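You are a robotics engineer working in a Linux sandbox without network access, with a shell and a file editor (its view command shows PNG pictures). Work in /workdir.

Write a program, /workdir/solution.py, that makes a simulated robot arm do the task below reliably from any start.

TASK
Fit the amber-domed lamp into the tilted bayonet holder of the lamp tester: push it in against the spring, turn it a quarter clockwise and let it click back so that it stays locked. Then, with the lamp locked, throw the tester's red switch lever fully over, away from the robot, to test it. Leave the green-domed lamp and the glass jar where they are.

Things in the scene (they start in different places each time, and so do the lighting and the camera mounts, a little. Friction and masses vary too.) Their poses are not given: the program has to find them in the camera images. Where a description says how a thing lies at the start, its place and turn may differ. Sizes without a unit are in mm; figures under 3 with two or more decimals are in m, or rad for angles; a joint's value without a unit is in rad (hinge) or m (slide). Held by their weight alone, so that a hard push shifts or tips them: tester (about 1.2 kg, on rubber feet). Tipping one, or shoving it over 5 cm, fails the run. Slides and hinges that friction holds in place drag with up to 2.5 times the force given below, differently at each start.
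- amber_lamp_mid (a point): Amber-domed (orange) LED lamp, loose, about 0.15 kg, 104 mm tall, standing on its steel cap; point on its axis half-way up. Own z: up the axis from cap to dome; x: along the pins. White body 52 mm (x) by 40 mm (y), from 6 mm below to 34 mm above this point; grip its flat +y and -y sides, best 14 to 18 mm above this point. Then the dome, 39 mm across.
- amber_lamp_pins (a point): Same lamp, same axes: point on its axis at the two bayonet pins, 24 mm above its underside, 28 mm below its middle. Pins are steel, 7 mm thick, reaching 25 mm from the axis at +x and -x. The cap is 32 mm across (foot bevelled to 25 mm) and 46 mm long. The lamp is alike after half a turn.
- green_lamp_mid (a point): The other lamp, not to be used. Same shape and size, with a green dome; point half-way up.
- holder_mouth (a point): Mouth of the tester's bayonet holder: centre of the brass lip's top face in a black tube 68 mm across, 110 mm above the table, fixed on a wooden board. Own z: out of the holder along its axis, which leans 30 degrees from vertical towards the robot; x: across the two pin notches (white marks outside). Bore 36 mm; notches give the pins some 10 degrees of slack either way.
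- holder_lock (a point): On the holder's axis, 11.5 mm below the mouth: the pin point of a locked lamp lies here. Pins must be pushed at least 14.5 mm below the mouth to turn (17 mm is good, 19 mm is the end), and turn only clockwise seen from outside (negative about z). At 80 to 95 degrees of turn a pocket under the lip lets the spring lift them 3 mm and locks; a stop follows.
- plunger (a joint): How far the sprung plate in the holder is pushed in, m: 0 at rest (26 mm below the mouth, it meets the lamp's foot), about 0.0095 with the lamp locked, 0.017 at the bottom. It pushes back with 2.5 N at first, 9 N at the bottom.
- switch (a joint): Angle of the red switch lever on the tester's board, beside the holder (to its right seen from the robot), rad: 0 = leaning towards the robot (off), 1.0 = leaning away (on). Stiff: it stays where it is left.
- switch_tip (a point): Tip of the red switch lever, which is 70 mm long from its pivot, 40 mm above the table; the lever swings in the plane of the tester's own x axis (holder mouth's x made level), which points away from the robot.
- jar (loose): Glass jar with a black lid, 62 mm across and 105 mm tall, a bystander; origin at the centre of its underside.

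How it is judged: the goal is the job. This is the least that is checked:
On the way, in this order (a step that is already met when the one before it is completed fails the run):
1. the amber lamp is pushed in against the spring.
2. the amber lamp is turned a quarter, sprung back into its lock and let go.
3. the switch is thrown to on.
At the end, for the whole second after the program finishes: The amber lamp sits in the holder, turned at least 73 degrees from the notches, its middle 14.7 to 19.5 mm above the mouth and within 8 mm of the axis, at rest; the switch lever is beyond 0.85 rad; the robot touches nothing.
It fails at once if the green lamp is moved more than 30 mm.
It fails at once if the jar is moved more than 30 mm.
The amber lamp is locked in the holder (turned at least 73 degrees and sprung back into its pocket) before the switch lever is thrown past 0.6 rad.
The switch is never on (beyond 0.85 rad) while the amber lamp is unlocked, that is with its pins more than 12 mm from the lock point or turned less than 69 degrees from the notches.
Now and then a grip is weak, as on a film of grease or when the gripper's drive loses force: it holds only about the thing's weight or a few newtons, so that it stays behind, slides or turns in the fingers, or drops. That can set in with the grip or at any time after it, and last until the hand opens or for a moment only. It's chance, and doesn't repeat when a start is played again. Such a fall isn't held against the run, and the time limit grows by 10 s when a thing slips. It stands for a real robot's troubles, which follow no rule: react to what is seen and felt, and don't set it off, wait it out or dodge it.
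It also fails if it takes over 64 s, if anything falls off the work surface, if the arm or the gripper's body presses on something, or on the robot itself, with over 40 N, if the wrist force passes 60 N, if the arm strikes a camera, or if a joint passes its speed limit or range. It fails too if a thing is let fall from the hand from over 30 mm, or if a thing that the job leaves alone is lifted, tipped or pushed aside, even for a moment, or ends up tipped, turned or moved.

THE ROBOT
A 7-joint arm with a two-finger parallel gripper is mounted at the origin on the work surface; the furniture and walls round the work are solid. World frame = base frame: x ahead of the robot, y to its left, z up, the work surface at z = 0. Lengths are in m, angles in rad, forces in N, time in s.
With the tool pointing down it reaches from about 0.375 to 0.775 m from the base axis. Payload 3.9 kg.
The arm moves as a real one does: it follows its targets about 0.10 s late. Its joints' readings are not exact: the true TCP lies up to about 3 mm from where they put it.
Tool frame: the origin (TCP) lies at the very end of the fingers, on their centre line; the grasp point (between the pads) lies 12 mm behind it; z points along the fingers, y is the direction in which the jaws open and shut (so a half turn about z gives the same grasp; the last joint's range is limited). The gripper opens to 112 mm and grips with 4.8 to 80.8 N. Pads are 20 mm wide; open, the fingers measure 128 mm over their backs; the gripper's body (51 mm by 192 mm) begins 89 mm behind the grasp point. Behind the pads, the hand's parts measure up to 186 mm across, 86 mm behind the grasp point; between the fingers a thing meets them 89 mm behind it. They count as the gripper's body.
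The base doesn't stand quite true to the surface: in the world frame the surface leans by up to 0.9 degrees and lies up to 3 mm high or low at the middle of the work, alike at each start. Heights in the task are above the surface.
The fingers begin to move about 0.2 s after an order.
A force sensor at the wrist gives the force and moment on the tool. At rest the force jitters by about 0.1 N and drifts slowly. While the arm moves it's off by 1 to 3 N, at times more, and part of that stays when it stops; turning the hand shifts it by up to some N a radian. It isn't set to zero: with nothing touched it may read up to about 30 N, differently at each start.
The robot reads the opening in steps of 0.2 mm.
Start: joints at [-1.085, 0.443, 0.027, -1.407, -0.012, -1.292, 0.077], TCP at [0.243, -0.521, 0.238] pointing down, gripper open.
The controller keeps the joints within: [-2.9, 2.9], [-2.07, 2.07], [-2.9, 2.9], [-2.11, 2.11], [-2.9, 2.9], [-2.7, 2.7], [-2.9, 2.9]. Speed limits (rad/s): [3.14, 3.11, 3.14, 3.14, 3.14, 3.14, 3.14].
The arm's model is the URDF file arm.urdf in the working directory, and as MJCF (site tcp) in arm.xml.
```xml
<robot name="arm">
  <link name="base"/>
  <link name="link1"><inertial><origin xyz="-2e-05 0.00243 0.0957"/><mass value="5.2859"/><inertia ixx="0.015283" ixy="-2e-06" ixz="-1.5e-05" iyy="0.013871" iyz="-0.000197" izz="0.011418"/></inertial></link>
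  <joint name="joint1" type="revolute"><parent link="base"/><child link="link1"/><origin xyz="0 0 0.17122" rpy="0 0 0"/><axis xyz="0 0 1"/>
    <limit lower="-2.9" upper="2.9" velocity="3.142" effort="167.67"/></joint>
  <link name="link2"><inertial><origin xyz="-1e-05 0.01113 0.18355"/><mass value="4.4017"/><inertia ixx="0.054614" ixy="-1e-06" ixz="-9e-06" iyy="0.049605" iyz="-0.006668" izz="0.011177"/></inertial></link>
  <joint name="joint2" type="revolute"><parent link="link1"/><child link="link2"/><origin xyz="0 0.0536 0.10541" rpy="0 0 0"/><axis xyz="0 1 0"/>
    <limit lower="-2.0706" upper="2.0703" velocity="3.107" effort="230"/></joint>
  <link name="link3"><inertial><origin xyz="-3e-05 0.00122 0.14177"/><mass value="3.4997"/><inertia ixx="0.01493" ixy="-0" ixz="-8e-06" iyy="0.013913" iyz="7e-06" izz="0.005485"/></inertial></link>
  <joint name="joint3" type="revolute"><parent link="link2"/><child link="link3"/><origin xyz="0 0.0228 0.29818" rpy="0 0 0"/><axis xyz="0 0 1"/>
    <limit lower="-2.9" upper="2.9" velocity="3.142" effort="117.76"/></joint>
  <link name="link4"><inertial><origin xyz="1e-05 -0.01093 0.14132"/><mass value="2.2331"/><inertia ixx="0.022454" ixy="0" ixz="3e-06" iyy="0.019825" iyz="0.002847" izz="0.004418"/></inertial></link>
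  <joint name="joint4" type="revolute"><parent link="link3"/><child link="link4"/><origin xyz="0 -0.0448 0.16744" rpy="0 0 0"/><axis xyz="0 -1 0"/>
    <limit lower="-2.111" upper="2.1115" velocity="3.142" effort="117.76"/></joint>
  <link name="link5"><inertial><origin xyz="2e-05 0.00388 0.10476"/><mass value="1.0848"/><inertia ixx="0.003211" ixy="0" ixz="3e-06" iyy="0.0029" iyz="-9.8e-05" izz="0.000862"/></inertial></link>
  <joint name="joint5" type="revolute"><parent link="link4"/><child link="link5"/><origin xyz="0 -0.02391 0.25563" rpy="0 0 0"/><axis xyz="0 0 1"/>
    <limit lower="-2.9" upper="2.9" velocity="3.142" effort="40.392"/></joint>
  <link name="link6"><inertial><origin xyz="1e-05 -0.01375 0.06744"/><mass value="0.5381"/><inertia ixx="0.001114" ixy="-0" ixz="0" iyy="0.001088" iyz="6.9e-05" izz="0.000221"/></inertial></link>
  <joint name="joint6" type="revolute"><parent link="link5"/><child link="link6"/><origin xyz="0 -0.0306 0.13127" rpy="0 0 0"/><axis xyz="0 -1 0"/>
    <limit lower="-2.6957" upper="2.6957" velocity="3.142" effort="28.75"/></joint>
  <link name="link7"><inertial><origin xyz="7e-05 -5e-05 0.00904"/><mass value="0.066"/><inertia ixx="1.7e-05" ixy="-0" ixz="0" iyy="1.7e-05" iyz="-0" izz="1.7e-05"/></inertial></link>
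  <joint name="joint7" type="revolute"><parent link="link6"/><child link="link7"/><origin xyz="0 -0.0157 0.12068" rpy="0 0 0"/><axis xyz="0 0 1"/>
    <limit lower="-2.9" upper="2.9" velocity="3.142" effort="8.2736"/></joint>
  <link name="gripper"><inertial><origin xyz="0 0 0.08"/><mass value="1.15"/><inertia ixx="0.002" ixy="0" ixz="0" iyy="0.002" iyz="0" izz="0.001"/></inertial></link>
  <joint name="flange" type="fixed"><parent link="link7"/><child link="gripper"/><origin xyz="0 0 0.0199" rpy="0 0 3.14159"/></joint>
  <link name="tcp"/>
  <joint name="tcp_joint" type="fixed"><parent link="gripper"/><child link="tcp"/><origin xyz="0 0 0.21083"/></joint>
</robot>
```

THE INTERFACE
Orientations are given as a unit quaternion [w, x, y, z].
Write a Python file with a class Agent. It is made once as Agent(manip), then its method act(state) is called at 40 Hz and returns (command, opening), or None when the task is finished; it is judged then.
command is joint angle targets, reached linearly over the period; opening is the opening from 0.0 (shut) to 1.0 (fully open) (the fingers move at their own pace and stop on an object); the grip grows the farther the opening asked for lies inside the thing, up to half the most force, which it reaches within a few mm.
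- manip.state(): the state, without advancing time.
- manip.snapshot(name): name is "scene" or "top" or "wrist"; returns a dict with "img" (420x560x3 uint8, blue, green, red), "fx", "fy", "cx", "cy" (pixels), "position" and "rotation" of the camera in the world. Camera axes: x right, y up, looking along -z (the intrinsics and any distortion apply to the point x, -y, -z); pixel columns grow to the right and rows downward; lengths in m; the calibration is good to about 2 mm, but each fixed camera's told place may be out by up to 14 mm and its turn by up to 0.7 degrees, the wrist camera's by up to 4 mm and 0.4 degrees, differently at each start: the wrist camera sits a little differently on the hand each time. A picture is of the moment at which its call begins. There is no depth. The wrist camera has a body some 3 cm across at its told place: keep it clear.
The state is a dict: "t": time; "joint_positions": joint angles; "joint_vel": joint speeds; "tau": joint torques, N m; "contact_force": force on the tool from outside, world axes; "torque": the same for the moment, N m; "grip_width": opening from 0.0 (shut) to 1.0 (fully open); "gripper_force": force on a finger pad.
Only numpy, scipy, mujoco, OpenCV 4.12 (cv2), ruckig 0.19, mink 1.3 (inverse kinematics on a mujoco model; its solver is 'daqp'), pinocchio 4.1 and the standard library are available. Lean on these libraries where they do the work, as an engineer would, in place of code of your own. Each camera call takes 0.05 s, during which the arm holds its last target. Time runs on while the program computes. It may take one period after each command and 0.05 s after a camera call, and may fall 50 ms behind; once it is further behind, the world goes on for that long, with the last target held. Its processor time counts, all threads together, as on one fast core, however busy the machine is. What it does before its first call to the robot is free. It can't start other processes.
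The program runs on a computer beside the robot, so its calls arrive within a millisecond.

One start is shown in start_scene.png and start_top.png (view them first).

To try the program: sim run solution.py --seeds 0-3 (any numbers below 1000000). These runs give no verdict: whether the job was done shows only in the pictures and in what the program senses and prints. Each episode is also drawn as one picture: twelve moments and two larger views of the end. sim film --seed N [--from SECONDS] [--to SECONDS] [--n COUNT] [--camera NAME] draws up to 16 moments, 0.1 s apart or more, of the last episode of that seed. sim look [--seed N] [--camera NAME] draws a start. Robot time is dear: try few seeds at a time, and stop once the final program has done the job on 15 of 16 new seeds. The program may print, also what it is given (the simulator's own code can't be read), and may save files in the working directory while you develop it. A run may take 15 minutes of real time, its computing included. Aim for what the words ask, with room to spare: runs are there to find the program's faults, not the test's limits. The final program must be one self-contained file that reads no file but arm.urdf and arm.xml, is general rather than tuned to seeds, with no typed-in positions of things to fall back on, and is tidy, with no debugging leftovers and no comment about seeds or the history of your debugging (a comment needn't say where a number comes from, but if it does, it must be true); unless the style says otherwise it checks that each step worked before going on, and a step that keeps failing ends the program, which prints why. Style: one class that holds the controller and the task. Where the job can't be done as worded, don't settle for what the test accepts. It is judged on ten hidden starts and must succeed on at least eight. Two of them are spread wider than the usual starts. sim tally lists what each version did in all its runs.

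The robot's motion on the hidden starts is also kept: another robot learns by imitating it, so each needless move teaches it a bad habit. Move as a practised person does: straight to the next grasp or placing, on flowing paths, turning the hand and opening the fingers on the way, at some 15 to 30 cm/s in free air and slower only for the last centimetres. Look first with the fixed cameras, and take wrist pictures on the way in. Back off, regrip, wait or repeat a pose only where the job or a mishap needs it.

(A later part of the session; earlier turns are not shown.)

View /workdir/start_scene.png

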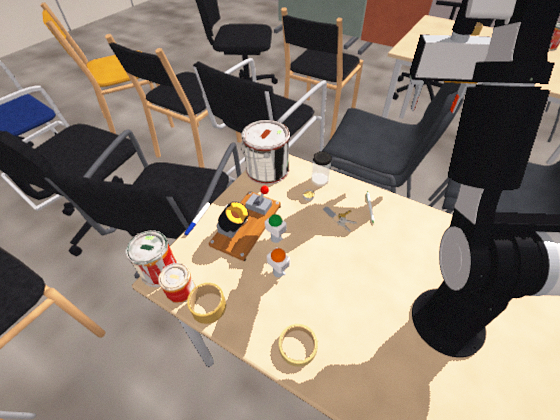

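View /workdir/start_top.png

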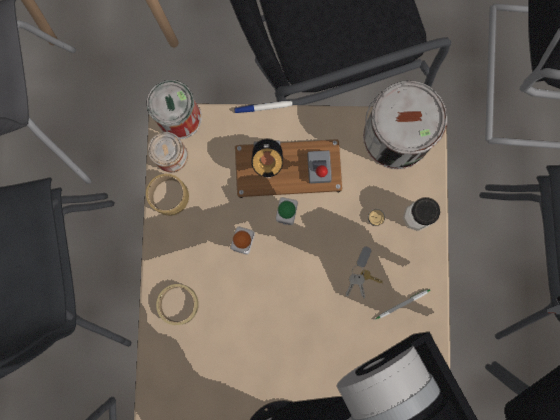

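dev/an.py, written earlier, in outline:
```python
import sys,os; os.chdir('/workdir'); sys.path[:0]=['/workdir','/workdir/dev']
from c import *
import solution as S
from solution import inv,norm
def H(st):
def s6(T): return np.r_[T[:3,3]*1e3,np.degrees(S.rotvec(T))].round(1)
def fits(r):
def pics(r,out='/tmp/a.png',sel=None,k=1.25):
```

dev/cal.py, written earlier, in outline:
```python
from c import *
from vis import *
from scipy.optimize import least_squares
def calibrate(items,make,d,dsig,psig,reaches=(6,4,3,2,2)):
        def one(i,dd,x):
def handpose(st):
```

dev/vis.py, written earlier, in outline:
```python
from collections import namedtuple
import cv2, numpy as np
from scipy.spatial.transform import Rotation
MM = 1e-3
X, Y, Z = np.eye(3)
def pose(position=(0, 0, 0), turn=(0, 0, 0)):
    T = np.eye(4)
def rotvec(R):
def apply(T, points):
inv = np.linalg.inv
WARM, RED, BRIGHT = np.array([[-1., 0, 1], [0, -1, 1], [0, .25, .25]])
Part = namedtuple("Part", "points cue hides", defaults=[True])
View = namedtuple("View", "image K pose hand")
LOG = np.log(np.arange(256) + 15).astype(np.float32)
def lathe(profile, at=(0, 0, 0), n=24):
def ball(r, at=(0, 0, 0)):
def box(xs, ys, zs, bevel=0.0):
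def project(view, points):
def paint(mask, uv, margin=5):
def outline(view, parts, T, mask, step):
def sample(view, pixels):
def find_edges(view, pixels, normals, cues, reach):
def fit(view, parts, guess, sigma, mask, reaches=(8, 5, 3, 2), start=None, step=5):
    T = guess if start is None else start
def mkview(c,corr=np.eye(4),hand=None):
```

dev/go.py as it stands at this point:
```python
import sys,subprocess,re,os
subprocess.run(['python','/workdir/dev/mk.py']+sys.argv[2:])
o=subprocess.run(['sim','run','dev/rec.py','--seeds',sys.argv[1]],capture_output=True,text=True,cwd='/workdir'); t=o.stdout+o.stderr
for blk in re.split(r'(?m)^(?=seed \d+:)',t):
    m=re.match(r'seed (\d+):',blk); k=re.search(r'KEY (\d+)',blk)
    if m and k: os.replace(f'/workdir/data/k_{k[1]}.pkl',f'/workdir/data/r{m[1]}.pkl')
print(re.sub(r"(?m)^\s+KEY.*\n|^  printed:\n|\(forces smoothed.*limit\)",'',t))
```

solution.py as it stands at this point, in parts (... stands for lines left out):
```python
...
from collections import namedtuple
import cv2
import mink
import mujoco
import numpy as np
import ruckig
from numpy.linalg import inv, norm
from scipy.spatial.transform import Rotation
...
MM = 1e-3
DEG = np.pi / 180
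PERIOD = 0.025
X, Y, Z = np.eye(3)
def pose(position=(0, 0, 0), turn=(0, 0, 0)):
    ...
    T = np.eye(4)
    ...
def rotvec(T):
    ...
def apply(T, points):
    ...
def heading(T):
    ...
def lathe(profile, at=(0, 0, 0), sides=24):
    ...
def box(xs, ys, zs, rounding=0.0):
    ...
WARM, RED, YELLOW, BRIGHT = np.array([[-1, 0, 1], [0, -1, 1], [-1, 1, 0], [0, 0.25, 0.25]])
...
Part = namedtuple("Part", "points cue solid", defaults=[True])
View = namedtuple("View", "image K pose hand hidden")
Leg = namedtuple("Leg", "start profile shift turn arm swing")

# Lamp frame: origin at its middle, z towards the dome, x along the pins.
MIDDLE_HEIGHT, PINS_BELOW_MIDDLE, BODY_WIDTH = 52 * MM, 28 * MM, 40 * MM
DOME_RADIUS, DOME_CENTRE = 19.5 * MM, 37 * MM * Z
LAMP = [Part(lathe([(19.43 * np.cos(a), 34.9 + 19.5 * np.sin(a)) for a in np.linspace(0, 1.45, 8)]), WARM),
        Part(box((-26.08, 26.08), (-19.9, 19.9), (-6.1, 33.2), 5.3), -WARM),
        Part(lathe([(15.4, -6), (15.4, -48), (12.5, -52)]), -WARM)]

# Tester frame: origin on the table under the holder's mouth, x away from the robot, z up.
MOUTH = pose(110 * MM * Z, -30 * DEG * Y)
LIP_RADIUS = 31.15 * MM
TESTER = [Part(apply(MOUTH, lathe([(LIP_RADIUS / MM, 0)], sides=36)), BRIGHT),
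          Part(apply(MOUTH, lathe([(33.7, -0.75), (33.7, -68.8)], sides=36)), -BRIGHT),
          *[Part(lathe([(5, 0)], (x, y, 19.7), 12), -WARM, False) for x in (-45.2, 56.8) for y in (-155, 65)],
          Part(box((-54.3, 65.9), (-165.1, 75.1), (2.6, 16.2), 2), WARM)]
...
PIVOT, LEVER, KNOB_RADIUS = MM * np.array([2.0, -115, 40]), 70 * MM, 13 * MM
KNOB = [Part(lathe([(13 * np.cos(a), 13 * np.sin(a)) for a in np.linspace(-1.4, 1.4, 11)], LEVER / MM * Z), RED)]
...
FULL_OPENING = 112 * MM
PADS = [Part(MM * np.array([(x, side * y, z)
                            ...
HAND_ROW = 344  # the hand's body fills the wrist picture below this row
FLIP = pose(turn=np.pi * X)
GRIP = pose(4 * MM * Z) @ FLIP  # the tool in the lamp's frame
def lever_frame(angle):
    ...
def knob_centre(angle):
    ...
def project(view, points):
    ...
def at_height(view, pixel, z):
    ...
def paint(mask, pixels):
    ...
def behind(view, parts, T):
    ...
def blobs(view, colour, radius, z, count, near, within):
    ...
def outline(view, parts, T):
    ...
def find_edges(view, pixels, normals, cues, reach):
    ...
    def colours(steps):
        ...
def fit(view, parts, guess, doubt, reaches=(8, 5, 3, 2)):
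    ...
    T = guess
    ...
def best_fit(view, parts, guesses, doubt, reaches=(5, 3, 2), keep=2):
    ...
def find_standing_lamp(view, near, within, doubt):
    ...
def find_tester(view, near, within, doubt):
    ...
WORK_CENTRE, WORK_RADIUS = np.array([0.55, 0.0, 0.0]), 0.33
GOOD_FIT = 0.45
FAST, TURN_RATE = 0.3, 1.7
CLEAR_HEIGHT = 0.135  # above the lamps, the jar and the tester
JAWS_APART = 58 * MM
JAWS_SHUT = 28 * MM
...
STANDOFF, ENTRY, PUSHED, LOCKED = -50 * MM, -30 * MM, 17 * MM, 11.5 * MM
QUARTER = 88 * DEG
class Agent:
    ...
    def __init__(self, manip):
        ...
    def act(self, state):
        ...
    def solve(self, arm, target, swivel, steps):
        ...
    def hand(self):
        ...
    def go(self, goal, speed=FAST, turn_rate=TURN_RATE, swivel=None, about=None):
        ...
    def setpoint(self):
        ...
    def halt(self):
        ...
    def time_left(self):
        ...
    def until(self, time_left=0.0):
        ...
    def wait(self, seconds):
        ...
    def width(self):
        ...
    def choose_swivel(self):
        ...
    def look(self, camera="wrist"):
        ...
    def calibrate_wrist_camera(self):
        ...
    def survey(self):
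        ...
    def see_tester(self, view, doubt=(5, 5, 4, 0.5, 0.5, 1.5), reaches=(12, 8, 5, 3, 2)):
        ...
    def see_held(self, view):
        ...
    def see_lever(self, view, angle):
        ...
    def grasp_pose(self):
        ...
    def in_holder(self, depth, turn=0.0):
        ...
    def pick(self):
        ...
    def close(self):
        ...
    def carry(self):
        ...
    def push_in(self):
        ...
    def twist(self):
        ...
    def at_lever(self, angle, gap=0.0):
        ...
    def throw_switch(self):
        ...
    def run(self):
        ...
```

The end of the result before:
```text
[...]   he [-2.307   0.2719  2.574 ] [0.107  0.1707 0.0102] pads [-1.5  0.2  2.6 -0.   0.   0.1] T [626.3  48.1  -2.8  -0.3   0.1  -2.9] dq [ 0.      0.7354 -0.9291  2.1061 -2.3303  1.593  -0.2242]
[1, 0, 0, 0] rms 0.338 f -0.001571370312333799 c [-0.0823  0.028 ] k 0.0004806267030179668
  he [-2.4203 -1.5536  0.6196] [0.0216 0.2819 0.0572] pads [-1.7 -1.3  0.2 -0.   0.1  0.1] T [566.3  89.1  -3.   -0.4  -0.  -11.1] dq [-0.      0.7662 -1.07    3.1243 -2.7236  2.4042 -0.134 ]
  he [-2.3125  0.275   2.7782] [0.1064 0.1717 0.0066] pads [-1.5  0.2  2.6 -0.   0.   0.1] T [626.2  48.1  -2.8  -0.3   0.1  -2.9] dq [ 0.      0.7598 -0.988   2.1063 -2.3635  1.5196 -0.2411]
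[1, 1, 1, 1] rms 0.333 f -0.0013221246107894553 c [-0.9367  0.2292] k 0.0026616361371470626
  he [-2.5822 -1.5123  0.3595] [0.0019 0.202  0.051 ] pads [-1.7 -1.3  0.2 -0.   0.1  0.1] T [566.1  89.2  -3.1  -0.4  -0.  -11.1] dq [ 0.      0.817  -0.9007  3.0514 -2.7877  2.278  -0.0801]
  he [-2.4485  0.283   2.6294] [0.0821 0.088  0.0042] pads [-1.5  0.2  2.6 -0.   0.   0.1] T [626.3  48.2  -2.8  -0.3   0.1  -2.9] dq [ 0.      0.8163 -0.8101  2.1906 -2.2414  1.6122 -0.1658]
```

```bash
cd /workdir; cp data/r0.pkl data/bottom0.pkl; cat > dev/cal4.py <<'E'
from an import *
from cal import calibrate
import vis
from vis import lathe,box,Part,WARM
def lamp(d,_):
    r,h,z0,bx,by,bev,zt,zb,cr,zf=d
    return [Part(lathe([(r*np.cos(a),z0+h*np.sin(a)) for a in np.linspace(0,1.45,8)]+[(r,zt)]),WARM),Part(box((-bx,bx),(-by,by),(zb,zt),bev),-WARM),Part(lathe([(cr,-6),(cr,zf+4),(12.5,zf)]),-WARM)]
items=[];ims=[]
for n,T0,L0 in (('p1_0',S.pose((.563,.091,-.004),(0,0,-.196)),S.pose((.4675,.13,.05),(0,0,.226))),('p1_6',S.pose((.625,.05,-.004),(0,0,-.053)),S.pose((.52,-.05,.05),(0,0,.46)))):
    P=load(n)['pics'][1:]
    class Mn:
        def snapshot(s,k): return s.c
    m=Mn(); a=S.Agent(m); m.c=P[0]; a.state=P[0]['st']; a.calibrate_wrist_camera()
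    for c in P[1:]:
        m.c=c; a.state=c['st']; v=a.look(); T,q=S.fit(v,S.TESTER,T0,(5,5,5,.5,.5,1),(10,6,3,2,2)); L,ql=S.fit(v,S.LAMP,L0,(3,3,3,.3,.3,3))
        rel=inv(T)@L; print(n,round(q,2),round(ql,2),s6(rel),round(np.linalg.norm(v.pose[:3,3]-L[:3,3]),3))
        if ql>.6 and len(S.outline(v,S.LAMP,L)[0])>60:
            r=v.pose[:3,3]-L[:3,3]; L[:3,3]+=r/r[2]*(.052-rel[2,3]); items.append([v,L,v.hidden,0]); ims.append(c['img'])
r=load('bottom0')
for i in (7,):
    v=S.View(**r['views'][i])._replace(image=r['pics'][i]['img'].astype('f4')+15); L=[f[3] for f in r['fits'] if f[0]==i][0]; T=[f[3] for f in r['fits'] if f[0]==6 and f[1]=='TESTER'][0]
    T,q=S.fit(S.behind(v,S.LAMP,L),S.TESTER,T,(2,2,2,.3,.3,.5)); rel=inv(T@S.MOUTH)@L; print('bottomed',q,s6(rel))
    d=v.pose[:3,3]-L[:3,3]; L=L.copy(); L[:3,3]+=d/(d@L[:3,2])*(.009-rel[2,3])
    for _ in range(3): items.append([v,L.copy(),v.hidden,0]); ims.append(r['pics'][i]['img'])
d,G=calibrate(items,lamp,[19.5,18,36,26,20,5,34,-6,16,-52],[1,2,3,1,1,2,3,3,1,3],np.r_[.003,.003,.0003,.005,.005,.1],(6,4,3,2,2,2))
for it,g in zip(items,G): print(s6(inv(g)@it[1]))
t=[]
for it,im in list(zip(items,ims))[-20:-2]:
    u=(S.project(it[0],S.apply(it[1],np.array([0,0,.02])))*3).astype(int); t.append(cv2.getRectSubPix(vis.draw(im,it[0],lamp(d,0),it[1],it[2],3),(360,460),(int(u[0]),int(u[1]))))
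cv2.imwrite('/tmp/b.png',np.vstack([np.hstack(t[i*6:i*6+6]) for i in range(3)]))
E
python dev/cal4.py
```

View /tmp/b.png

```text
p1_0 0.94 0.9 [-101.8   19.2   53.6   -0.1   -0.2   24.1] 0.418
p1_0 0.91 0.94 [-101.7   19.3   54.3   -0.1   -0.3   23.7] 0.393
p1_0 0.94 0.91 [-102.1   19.6   53.5    0.1   -0.5   25.4] 0.337
p1_0 0.93 0.89 [-101.8   18.6   53.4    0.1    0.1   24.1] 0.377
p1_0 0.93 0.84 [-102.4   17.8   56.2    0.2   -0.    24.4] 0.354
p1_0 0.96 0.88 [-102.4   19.7   53.1    0.    -0.3   24.1] 0.346
p1_0 0.9 0.82 [-102.7   18.3   55.2    0.1   -0.    24.3] 0.317
p1_0 0.92 0.81 [-102.7   18.1   55.6    0.1   -0.    24.2] 0.321
p1_0 0.96 0.85 [-101.8   19.2   54.8    0.    -0.2   24.2] 0.329
p1_0 0.95 0.95 [-101.7   19.8   54.5    0.    -0.2   24.5] 0.289
p1_0 0.92 0.86 [-102.1   19.7   52.2    0.1    0.1   24.2] 0.284
p1_6 0.95 0.91 [ -98.8 -105.4   55.7   -0.1   -0.2   29.5] 0.416
p1_6 0.93 0.88 [ -99.1 -105.1   55.    -0.1   -0.2   29. ] 0.402
p1_6 0.91 0.85 [ -99.5 -104.8   54.2    0.1   -0.3   30.5] 0.357
p1_6 0.94 0.91 [ -99.4 -106.1   54.2   -0.2   -0.2   29.5] 0.343
p1_6 0.92 0.77 [-100.1 -105.8   54.9    0.    -0.1   28.4] 0.326
p1_6 0.95 0.92 [ -99.9 -105.3   54.5   -0.1   -0.2   30. ] 0.357
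p1_6 0.89 0.9 [-100.6 -105.8   55.2    0.2    0.2   29.8] 0.292
p1_6 0.93 0.93 [-100.2 -106.    54.9   -0.1    0.1   31. ] 0.301
p1_6 0.83 0.89 [ -99.7 -106.5   54.7   -0.2   -0.1   29.9] 0.326
p1_6 0.94 0.93 [ -99.3 -105.8   54.5   -0.1   -0.3   30.1] 0.282
p1_6 0.89 0.78 [ -98.4 -105.5   54.    -0.     0.    30. ] 0.273
bottomed 0.9382595342000325 [-0.2 -0.1 12.  -0.  -0.1 -0. ]
dims [ 19.31  15.3   37.93  26.31  19.94   5.09  33.86  -6.12  15.67 -51.3 ] 
 +- [0.07 0.97 0.74 0.09 0.08 0.16 0.65 0.79 0.21 1.05] med 0.22
[-0.1  0.1 -0.   0.   0.  -0.4]
[ 0.  -0.  -0.   0.   0.  -0.2]
[ 0.1  0.  -0.   0.1 -0.   0.4]
[-0.1  0.1 -0.   0.   0.   0.3]
[-0.1 -0.1  0.  -0.1  0.1  0.1]
[ 0.  -0.2 -0.  -0.   0.  -1.6]
[-0.  -0.1 -0.  -0.   0.   0.1]
[ 0.  -0.1  0.  -0.1  0.   0.1]
[ 0.  -0.1 -0.   0.  -0.   0. ]
[ 0.1  0.  -0.1  0.  -0.  -0.1]
[-0.3  0.1 -0.   0.1  0.  -0.3]
[ 0.   0.1 -0.   0.   0.  -0.4]
[ 0.   0.  -0.   0.   0.  -0.2]
[ 0.1 -0.1 -0.   0.   0.  -1.1]
[ 0.  -0.  -0.   0.  -0.   0.4]
[ 0.1 -0.   0.  -0.  -0.  -0.5]
[-0.1  0.2  0.1  0.1  0.  -0.3]
[-0.1 -0.   0.  -0.   0.   0.5]
[-0.  -0.1 -0.  -0.  -0.  -0. ]
[ 0.1 -0.1 -0.  -0.1 -0.  -0. ]
[-0.1 -0.1  0.1 -0.  -0.  -0. ]
[-0.   0.   0.  -0.  -0.   0.6]
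[-0.   0.   0.  -0.  -0.   0.6]
[-0.   0.   0.  -0.  -0.   0.6]
```

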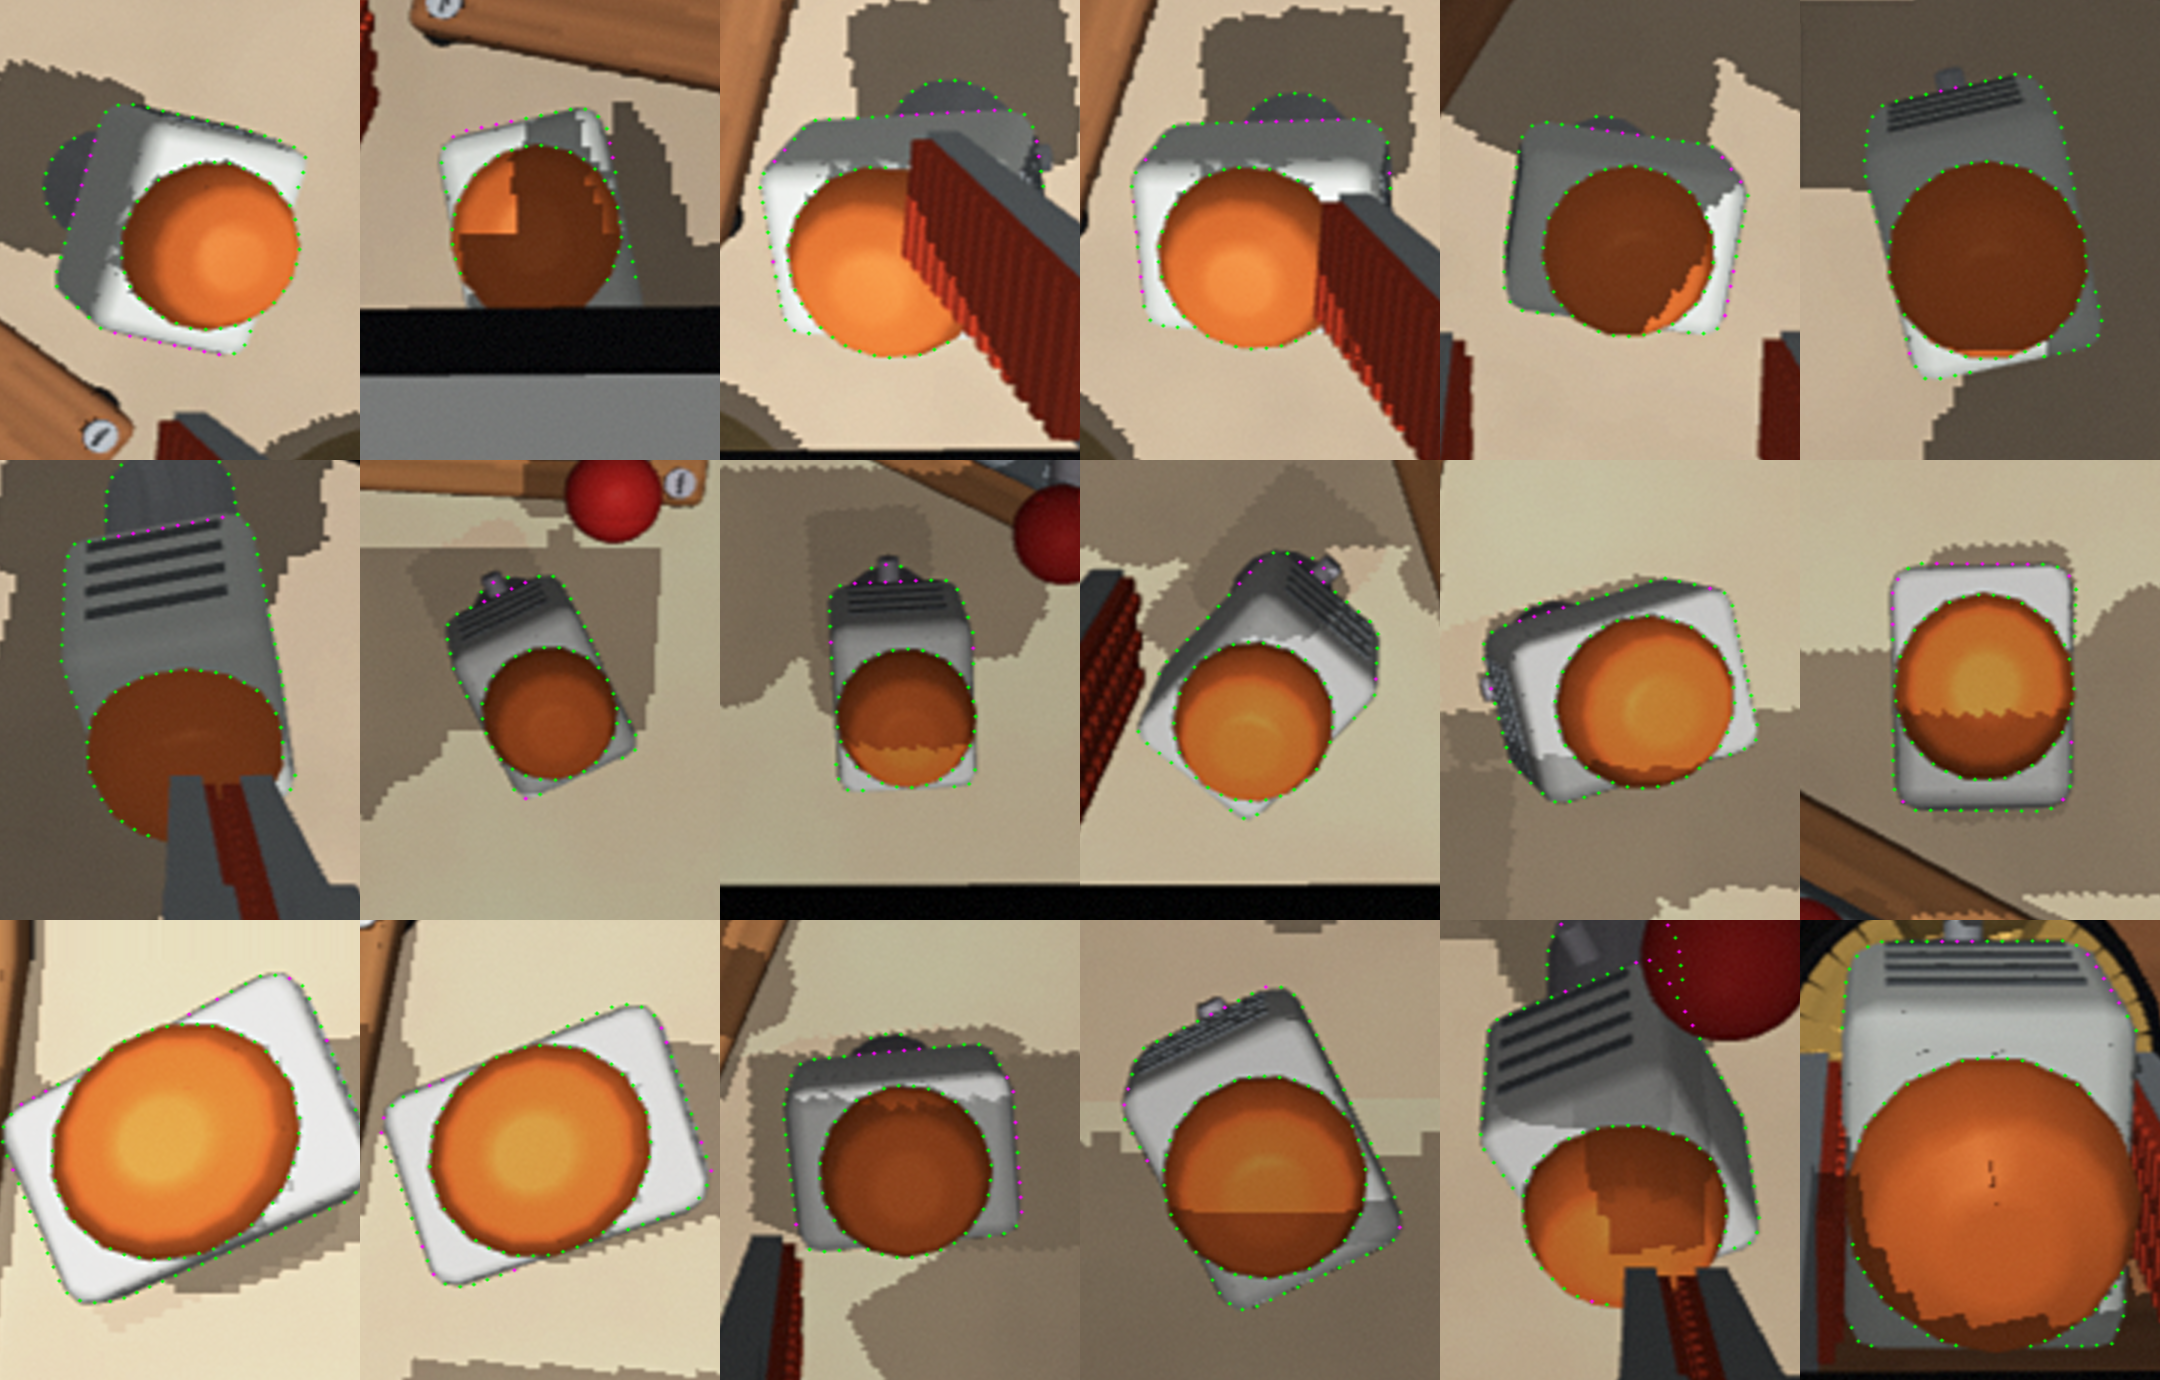

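```bash
cd /workdir; python - <<'E'
s=open('solution.py').read()
a=s.index('LAMP = [Part'); b=s.index('# Tester frame')
s=s[:a]+'''LAMP = [Part(lathe([(19.3, 34)] + [(19.3 * np.cos(a), 37.9 + 15.3 * np.sin(a)) for a in np.linspace(0, 1.45, 8)]), WARM),
        Part(box((-26.3, 26.3), (-19.95, 19.95), (-6.1, 33.9), 5.1), -WARM),
        Part(lathe([(15.7, -6), (15.7, -47.5), (12.5, -51.5)]), -WARM)]

'''+s[b:]
open('solution.py','w').write(s)
E
python dev/go.py 1-3 dev/bottom.py; python dev/an.py 2 | tail -n +6; python dev/an.py 3 | tail -n +6;  python dev/an.py 1 4 13 | tail -n +6
```

```text
seed 1: ran (15.77 s)
  peaks : {'wrist_N': 19.67, 'joint_speed': 0.59}
    pushed 0.016093639693743
seed 2: ran (12.67 s)
  peaks : {'wrist_N': 8.54, 'joint_speed': 0.53}
    pushed 0.021700012978787143
    Giving up at 11.3 s: twist
seed 3: ran (15.8 s)
  peaks : {'wrist_N': 14.01, 'joint_speed': 0.55}
    pushed 0.016783574004234178
seed 1 drawn, picture: /workdir/pics/film_22_1.png
seed 2 drawn, picture: /workdir/pics/film_22_2.png
seed 3 drawn, picture: /workdir/pics/film_22_3.png
3 run

2 2.90 pick LAMP 0.96 d [ 0.  -0.1 -0.4  0.  -0.1 -2. ] inhand [ 37.5 -19.3 115.7   0.    0.1  -7.1]
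2 2.90 pick LAMP 0.96 d [ 0.2 -0.  -0.6 -0.  -0.2  2.7] inhand [ 37.4 -19.2 115.7  -0.   -0.1  -6.8]
3 3.40 pick LAMP 0.97 d [-0.8 -0.2  1.6 -0.   0.   1.6] inhand [-3.5  0.2 80.8 -0.1 -0.3 -1.4]
4 4.58 carry LAMP 0.89 d [-0.3 -0.1  0.3 -0.   0.1 -0.1] inhand [-0.5  0.2 -0.3  0.  -0.1  0.1]
5 6.10 carry LAMP 0.93 d [ 0.  -0.1  0.3 -0.1  0.1 -0. ] inhand [-0.5  0.3 -0.6 -0.  -0.2  0.2]
5 6.10 carry TESTER 0.97 d [-0.8 -1.9 -5.4 -0.2  0.3 -0.4] [586.2  96.3  -5.4  -0.1   0.3  -9.9]
6 6.62 carry LAMP 0.9 d [ 0.   0.   0.1 -0.  -0.  -0. ] inhand [-0.4  0.3 -0.7 -0.1 -0.2  0.2]
6 6.62 carry TESTER 0.96 d [-0.2  0.2 -0.6 -0.1 -0.   0.2] [586.   96.5  -6.   -0.3   0.2  -9.7]
7 10.20 push_in LAMP 0.78 d [-0.3 -0.   8.4  0.  -0.5  0.1] inhand [-0.7  0.3 -9.1 -0.1  0.3  0.1]
2 2.50 pick LAMP 0.98 d [ 0.  -0.1 -1.5  0.  -0.   1.2] inhand [ 56.2 -20.3 114.2   0.1  -0.3 -19.5]
3 3.02 pick LAMP 0.97 d [-0.3 -0.4 -0.1  0.  -0.   0. ] inhand [-0.3 -1.5 80.6  0.1 -0.3 -2. ]
4 4.17 carry LAMP 0.83 d [-0.  -0.2  0.9  0.  -0.  -0. ] inhand [-0.3  0.2 -0.6  0.  -0.   0.1]
5 5.58 carry LAMP 0.82 d [-0.4 -0.1 -0.2  0.   0.3  0. ] inhand [-0.7  0.2 -0.3  0.  -0.3  0. ]
5 5.58 carry TESTER 0.97 d [-0.1  0.4 -5.1 -0.   0.4 -0.3] [619.5  85.6  -5.   -0.    0.3   1.8]
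6 6.08 carry LAMP 0.83 d [-0.2  0.  -0.1  0.   0.2  0.1] inhand [-0.9  0.2 -0.2  0.1 -0.5 -0. ]
6 6.08 carry TESTER 0.97 d [ 0.2 -0.2 -0.3  0.  -0.   0. ] [619.7  85.4  -5.3  -0.    0.3   1.8]
7 8.80 push_in LAMP 0.89 d [ 0.  -0.   0.1  0.   0.1  0.1] inhand [-0.9  0.2 -0.3  0.1 -0.5 -0.1]
8 11.25 twist LAMP 0.85 d [-0.8 -0.5  3.7  0.5 -0.   0.3] inhand [-1.6  0.8 -4.   0.6 -0.5 -0.3]
8 11.25 twist TESTER 0.96 d [ 1.   0.3  0.2 -0.1 -0.2  0.1] [620.7  85.8  -5.1  -0.1   0.1   1.9]
8 11.25 twist KNOB 1.0 d [ 0.  -0.1  0.   0.   4.  -0. ] 
9 13.55 throw_switch KNOB 1.0 d [-0.   0.6  0.  -0.  -3.1  0. ] 
2 2.85 pick LAMP 0.91 d [ 0.2 -0.1 -1.   0.2 -0.   3.1] inhand [ 13.2 -32.9 112.7   0.    0.8 177.2]
3 3.35 pick LAMP 0.97 d [ 0.2 -0.2 -0.5 -0.   0.  -1.8] inhand [ 1.2  5.1 82.9 -0.3 -0.1  2.3]
4 4.53 carry LAMP 0.86 d [ 0.8 -0.1  0.7 -0.   0.4  0.1] inhand [ 0.7  0.2 -0.6  0.  -0.4 -0. ]
5 5.62 carry LAMP 0.91 d [-0.5  0.  -0.2  0.   0.5  0.2] inhand [ 0.3  0.1 -0.4  0.  -0.9 -0.2]
5 5.62 carry TESTER 0.94 d [ 0.9 -1.1 -5.5 -0.   0.4 -0.2] [598.  117.6  -5.5  -0.1   0.4  10.1]
6 6.15 carry LAMP 0.9 d [ 0.3  0.   0.5 -0.  -0.1  0.1] inhand [ 0.6  0.1 -0.9  0.  -0.8 -0.3]
6 6.15 carry TESTER 0.96 d [ 1.   0.4  0.2  0.  -0.1  0.1] [598.9 118.2  -5.3  -0.    0.3  10.2]
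7 8.75 push_in LAMP 0.94 d [-0.3 -0.1 -0.4 -0.   0.2  0.1] inhand [ 0.3  0.2 -0.5  0.  -1.  -0.3]
8 11.20 twist LAMP 0.98 d [-0.3 -0.4  3.1 -0.  -0.1  0.3] inhand [ 0.4  0.6 -4.   0.  -0.7 -0.6]
8 11.20 twist TESTER 0.96 d [ 1.   0.3  0.5  0.  -0.2  0.1] [599.9 118.7  -4.7  -0.    0.1  10.3]
8 11.20 twist KNOB 1.0 d [ 0.   0.   0.   0.   1.9 -0. ] 
9 13.53 throw_switch KNOB 1.0 d [-0.   0.3  0.  -0.  -3.   0. ] 
4.00 pick/close     v0.013 pins [-139.7  118.6   44.8] -22 F [0. 0. 0.] Mz 0.05 w 58.0 0.0
4.10 pick/close     v0.007 pins [-139.7  118.5   44.3] -22 F [0.2 0.1 0.5] Mz 0.04 w 57.1 0.0
4.20 pick/close     v0.002 pins [-139.4  118.    44.4] -22 F [ 0.6 -0.2  0.7] Mz 0.03 w 47.5 0.0
4.30 carry/wait     v0.001 pins [-169.4  117.4   -7.6] -22 F [0.9 0.4 1.3] Mz 0.04 w 39.7 40.3
4.40 carry/wait     v0.000 pins [-169.4  117.3   -7.6] -22 F [0.9 0.2 1.5] Mz 0.04 w 39.7 40.3
4.50 carry/wait     v0.055 pins [-169.2  116.9   -7.2] -22 F [-0.4  1.3 -1.1] Mz 0.04 w 39.7 40.3
4.65 carry/until    v0.126 pins [-164.   113.1    4.2] -22 F [ 0.2 -0.8 -1.7] Mz 0.05 w 39.7 40.3
4.75 carry/until    v0.238 pins [-155.3  111.9   18.8] -22 F [ 0.3 -0.4 -1.5] Mz 0.04 w 39.7 40.3
4.85 carry/until    v0.292 pins [-141.7  112.2   41.4] -22 F [ 0.8  0.1 -1. ] Mz 0.05 w 39.7 40.3
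4.95 carry/until    v0.275 pins [-126.7  113.    66.3] -22 F [-1.3 -1.1  0.4] Mz 0.05 w 39.7 40.3
5.05 carry/until    v0.199 pins [-113.5  113.5   87.5] -22 F [-0.9  0.   1.2] Mz 0.04 w 39.7 40.3
5.15 carry/until    v0.107 pins [-103.3  111.5  100.2] -22 F [ 2.3 -0.3  0.4] Mz 0.05 w 39.7 40.3
5.25 carry/until    v0.173 pins [-92.  105.5 102.8] -20 F [-0.2  2.2 -1.2] Mz 0.05 w 39.7 40.3
5.35 carry/until    v0.238 pins [-77.8  90.7  96.1] -17 F [-0.6 -1.5  0.7] Mz 0.07 w 39.7 40.3
5.45 carry/until    v0.288 pins [-61.   70.7  86.5] -12 F [ 0.3 -0.  -1. ] Mz 0.06 w 39.7 40.3
5.55 carry/until    v0.280 pins [-41.8  49.3  76. ] -8 F [ 2.  -1.   0.3] Mz 0.05 w 39.7 40.3
5.70 carry/until    v0.154 pins [-17.7  21.6  67.8] -3 F [-1.  -2.3 -1.5] Mz 0.07 w 39.7 40.3
5.80 carry/until    v0.128 pins [-8.9 11.5 62.9] -1 F [ 0.2  0.2 -0.4] Mz 0.05 w 39.7 40.3
5.90 carry/until    v0.087 pins [-0.8  3.5 58.4] 0 F [-0.9  0.2 -0.1] Mz 0.06 w 39.7 40.3
6.00 carry/until    v0.036 pins [ 2.9 -0.9 55.3] 0 F [-0.8 -1.2  0.9] Mz 0.06 w 39.7 40.3
6.10 carry/until    v0.065 pins [ 3.3 -1.3 51.1] 0 F [0.1 0.5 0.7] Mz 0.06 w 39.7 40.3
6.25 push_in        v0.056 pins [ 0.5 -3.4 41.4] 0 F [-0.4  0.4  0.3] Mz 0.07 w 39.7 40.3
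6.35 push_in        v0.069 pins [ 0.6 -2.2 35.4] 0 F [-0.9  0.1 -0.1] Mz 0.06 w 39.7 40.3
6.45 push_in        v0.057 pins [ 0.6 -1.  29. ] 0 F [ 0.   0.  -0.9] Mz 0.08 w 39.7 40.3
6.55 push_in        v0.045 pins [ 0.2 -0.7 23.8] 0 F [0.1 0.7 0.2] Mz 0.06 w 39.7 40.3
6.65 push_in        v0.042 pins [ 0.1 -0.6 19.4] 0 F [-0.2 -0.4 -0. ] Mz 0.06 w 39.7 40.3
6.75 push_in        v0.041 pins [ 0.1 -0.4 15.3] 0 F [ 0.2 -0.   0. ] Mz 0.06 w 39.7 40.3
6.85 push_in        v0.041 pins [ 0.  -0.3 11.1] 0 F [-0.4  0.5 -0.5] Mz 0.05 w 39.7 40.3
6.95 push_in        v0.041 pins [ 0.  -0.2  7.1] 0 F [-0.6  0.4  0.4] Mz 0.06 w 39.7 40.3
7.05 push_in        v0.040 pins [ 0.  -0.1  3. ] 0 F [ 0.1 -0.1 -0.6] Mz 0.06 w 39.7 40.3
7.15 push_in        v0.039 pins [ 0.  -0.1 -1. ] 0 F [-0.2  0.9  0.2] Mz 0.06 w 39.7 40.3
7.25 push_in        v0.039 pins [ 0.1 -0.1 -4.9] 0 F [-0.5 -0.2  3.7] Mz 0.07 w 39.7 40.3
7.35 push_in        v0.038 pins [ 0.1 -0.1 -8.9] 0 F [-0.9 -0.3  5.9] Mz 0.06 w 39.7 40.3
7.45 push_in        v0.018 pins [  0.1  -0.1 -12.2] 0 F [0.8 0.7 6.6] Mz 0.06 w 39.7 40.3
7.55 push_in        v0.001 pins [  0.1  -0.1 -13.1] 0 F [0.1 0.5 7. ] Mz 0.06 w 39.7 40.3
7.65 push_in        v0.003 pins [  0.2  -0.1 -13.3] 0 F [-0.4 -0.2  7.2] Mz 0.06 w 39.7 40.3
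7.75 push_in        v0.005 pins [  0.1  -0.1 -13.7] 0 F [ 0.3 -0.3  7.7] Mz 0.06 w 39.7 40.3
7.85 push_in        v0.005 pins [  0.2  -0.1 -14.2] 0 F [-0.2  0.2  7.6] Mz 0.06 w 39.7 40.3
7.95 push_in        v0.005 pins [  0.2  -0.1 -14.7] 0 F [ 0.3 -0.1  7.7] Mz 0.06 w 39.7 40.3
8.05 push_in        v0.005 pins [  0.2  -0.1 -15.2] 0 F [-0.1  0.2  7.9] Mz 0.06 w 39.7 40.3
8.15 push_in        v0.005 pins [  0.2  -0.1 -15.7] 0 F [ 0.2 -0.3  8.2] Mz 0.06 w 39.7 40.3
8.25 push_in        v0.005 pins [  0.2  -0.1 -16.1] 0 F [-0.1 -0.1  8.3] Mz 0.07 w 39.7 40.3
8.35 push_in        v0.005 pins [  0.2  -0.1 -16.6] 0 F [-0.  -0.1  8.5] Mz 0.06 w 39.7 40.3
8.45 push_in        v0.005 pins [  0.2  -0.1 -17.1] 0 F [ 0.1 -0.1  8.4] Mz 0.07 w 39.7 40.3
8.55 push_in        v0.005 pins [  0.2  -0.1 -17.6] 0 F [0.  0.1 9. ] Mz 0.07 w 39.7 40.3
8.65 push_in        v0.005 pins [  0.2  -0.1 -18.1] 0 F [-0.2 -0.   9.1] Mz 0.06 w 39.7 40.3
8.75 push_in/until  v0.000 pins [  0.3  -0.1 -18.4] 0 F [-0.5  0.1 20.3] Mz 0.07 w 39.7 40.3
8.90 push_in/until  v0.000 pins [  0.3  -0.1 -18.5] 0 F [-0.5  0.4 20.9] Mz 0.07 w 39.7 40.3
9.00 push_in/until  v0.002 pins [  0.3  -0.1 -18.5] 0 F [-0.7  0.2 20.9] Mz 0.06 w 39.7 40.3
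9.10 push_in/wait   v0.002 pins [  0.1  -0.3 -18.4] 0 F [ 1.3  2.7 19.4] Mz 0.06 w 39.7 40.3
9.20 push_in/wait   v0.000 pins [ -0.   -0.4 -18.4] 0 F [ 1.6  2.5 18.6] Mz 0.06 w 39.7 40.3
9.30 twist          v0.000 pins [ -0.1  -0.4 -18.4] 0 F [ 1.8  2.5 18.6] Mz 0.04 w 39.7 40.3
9.40 twist          v0.002 pins [ -0.1  -0.5 -18.4] 0 F [ 1.1  1.9 17.9] Mz 0.03 w 39.7 40.3
9.50 twist          v0.003 pins [ -0.3  -0.7 -18.4] -2 F [ 0.3  0.9 16.6] Mz 0.04 w 39.7 40.3
9.60 twist          v0.004 pins [ -0.6  -0.9 -18.4] -5 F [ 0.3  1.4 15.9] Mz 0.04 w 39.7 40.3
9.70 twist          v0.002 pins [ -0.8  -1.3 -18.3] -12 F [ 3.7  1.2 13.4] Mz 0.02 w 39.7 40.3
9.80 twist          v0.002 pins [ -0.6  -1.6 -18.2] -20 F [ 4.8  1.4 10.9] Mz 0.02 w 39.7 40.3
9.90 twist          v0.002 pins [ -0.5  -1.7 -18.1] -30 F [3.1 1.8 8.8] Mz 0.04 w 39.7 40.3
10.00 twist          v0.002 pins [ -0.4  -1.6 -17.9] -40 F [3.9 2.5 8.1] Mz 0.02 w 39.7 40.3
10.10 twist          v0.003 pins [ -0.4  -1.5 -17.6] -49 F [4.1 1.7 7.8] Mz 0.02 w 39.7 40.3
10.20 twist          v0.004 pins [ -0.3  -1.5 -17.4] -59 F [3.3 2.7 9.8] Mz 0.02 w 39.7 40.3
10.30 twist          v0.005 pins [  0.   -1.7 -17.2] -69 F [3.6 0.7 7.9] Mz 0.01 w 39.7 40.3
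10.40 twist          v0.005 pins [  0.4  -1.9 -17. ] -77 F [1.6 2.9 7.8] Mz 0.02 w 39.7 40.3
10.50 twist          v0.003 pins [  0.8  -2.  -16.9] -83 F [1.5 3.5 7.7] Mz -0.02 w 39.7 40.3
10.60 twist          v0.001 pins [  1.   -2.1 -16.8] -87 F [1.3 4.1 7.7] Mz -0.01 w 39.7 40.3
10.70 twist/until    v0.000 pins [  1.   -2.1 -16.8] -88 F [0.9 3.7 8.5] Mz -0.02 w 39.7 40.3
10.80 twist/until    v0.003 pins [  1.   -2.1 -16.7] -88 F [1.8 4.8 8. ] Mz -0.03 w 39.7 40.3
10.90 twist          v0.015 pins [  0.2  -1.9 -16.4] -88 F [4.1 5.  7. ] Mz -0.02 w 39.7 40.3
11.00 twist          v0.012 pins [  0.   -1.6 -14.7] -88 F [1.6 1.2 7.3] Mz 0.01 w 39.7 40.3
11.10 twist          v0.005 pins [  0.   -1.8 -14.1] -88 F [ 0.1 -0.7  1.3] Mz 0.02 w 40.6 0.0
11.20 ow_switch/wait v0.013 pins [ -1.1  -2.3 -14.1] -88 F [-0.1 -0.6  0.9] Mz 0.01 w 50.4 0.0
11.35 ow_switch/wait v0.010 pins [ -0.5  -1.3 -12.7] -88 F [ 0.2 -0.3  0.7] Mz 0.02 w 57.6 0.0
11.45 ow_switch/wait v0.016 pins [ -0.4  -1.2 -11.8] -88 F [-0.2 -0.7  0.6] Mz 0.01 w 58.0 0.0
11.55 w_switch/until v0.120 pins [  0.2  -6.9 -10.8] -87 F [ 0.2 -0.1  1.9] Mz -0.0 w 58.0 0.0
11.65 w_switch/until v0.199 pins [ -0.6 -22.1  -9.4] -87 F [-0.  -0.9  1.4] Mz -0.0 w 58.0 0.0
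11.75 w_switch/until v0.193 pins [ -2.6 -41.5  -7.7] -88 F [-0.3 -1.2  1.2] Mz 0.02 w 58.0 0.0
11.85 w_switch/until v0.195 pins [ -2.2 -60.5  -3.7] -88 F [-0.7 -0.5  3.1] Mz 0.0 w 58.0 0.0
11.95 w_switch/until v0.192 pins [ -2.8 -79.2   0.2] -89 F [ 1.5 -1.4  1.9] Mz 0.01 w 58.0 0.0
12.05 w_switch/until v0.156 pins [ -5.9 -97.3   1.8] -89 F [ 1.8 -1.7  0.6] Mz -0.0 w 58.0 0.0
12.15 w_switch/until v0.118 pins [ -10.8 -109.6   -1.6] -90 F [ 1.  -1.5  0.9] Mz -0.0 w 58.0 0.0
12.25 w_switch/until v0.134 pins [ -19.6 -114.8  -10.5] -90 F [-0.5 -0.9  1.5] Mz 0.0 w 58.0 0.0
12.35 throw_switch   v0.117 pins [ -25.  -112.6  -22. ] -90 F [ 1.  -0.8 -0.4] Mz -0.01 w 58.0 0.0
12.45 throw_switch   v0.058 pins [ -30.3 -112.1  -29.9] -90 F [-0.2 -0.6  0.7] Mz -0.01 w 58.0 0.0
12.55 throw_switch   v0.061 pins [ -31.6 -113.7  -33.7] -90 F [-0.1 -0.8  1.3] Mz 0.0 w 58.0 0.0
12.65 throw_switch   v0.069 pins [ -25.7 -113.5  -37.1] -90 F [ 0.9 -0.7  1.7] Mz 0.01 w 58.0 0.3
12.75 throw_switch   v0.082 pins [ -20.6 -113.6  -40.8] -90 F [-2.  -1.5  5.5] Mz 0.0 w 58.0 1.3
12.85 throw_switch   v0.082 pins [ -14.5 -113.7  -45. ] -90 F [-0.9 -0.5  3.6] Mz -0.0 w 58.0 1.1
12.95 throw_switch   v0.082 pins [  -8.4 -113.7  -49. ] -90 F [ 0.1 -0.4  4. ] Mz 0.01 w 58.0 1.0
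```

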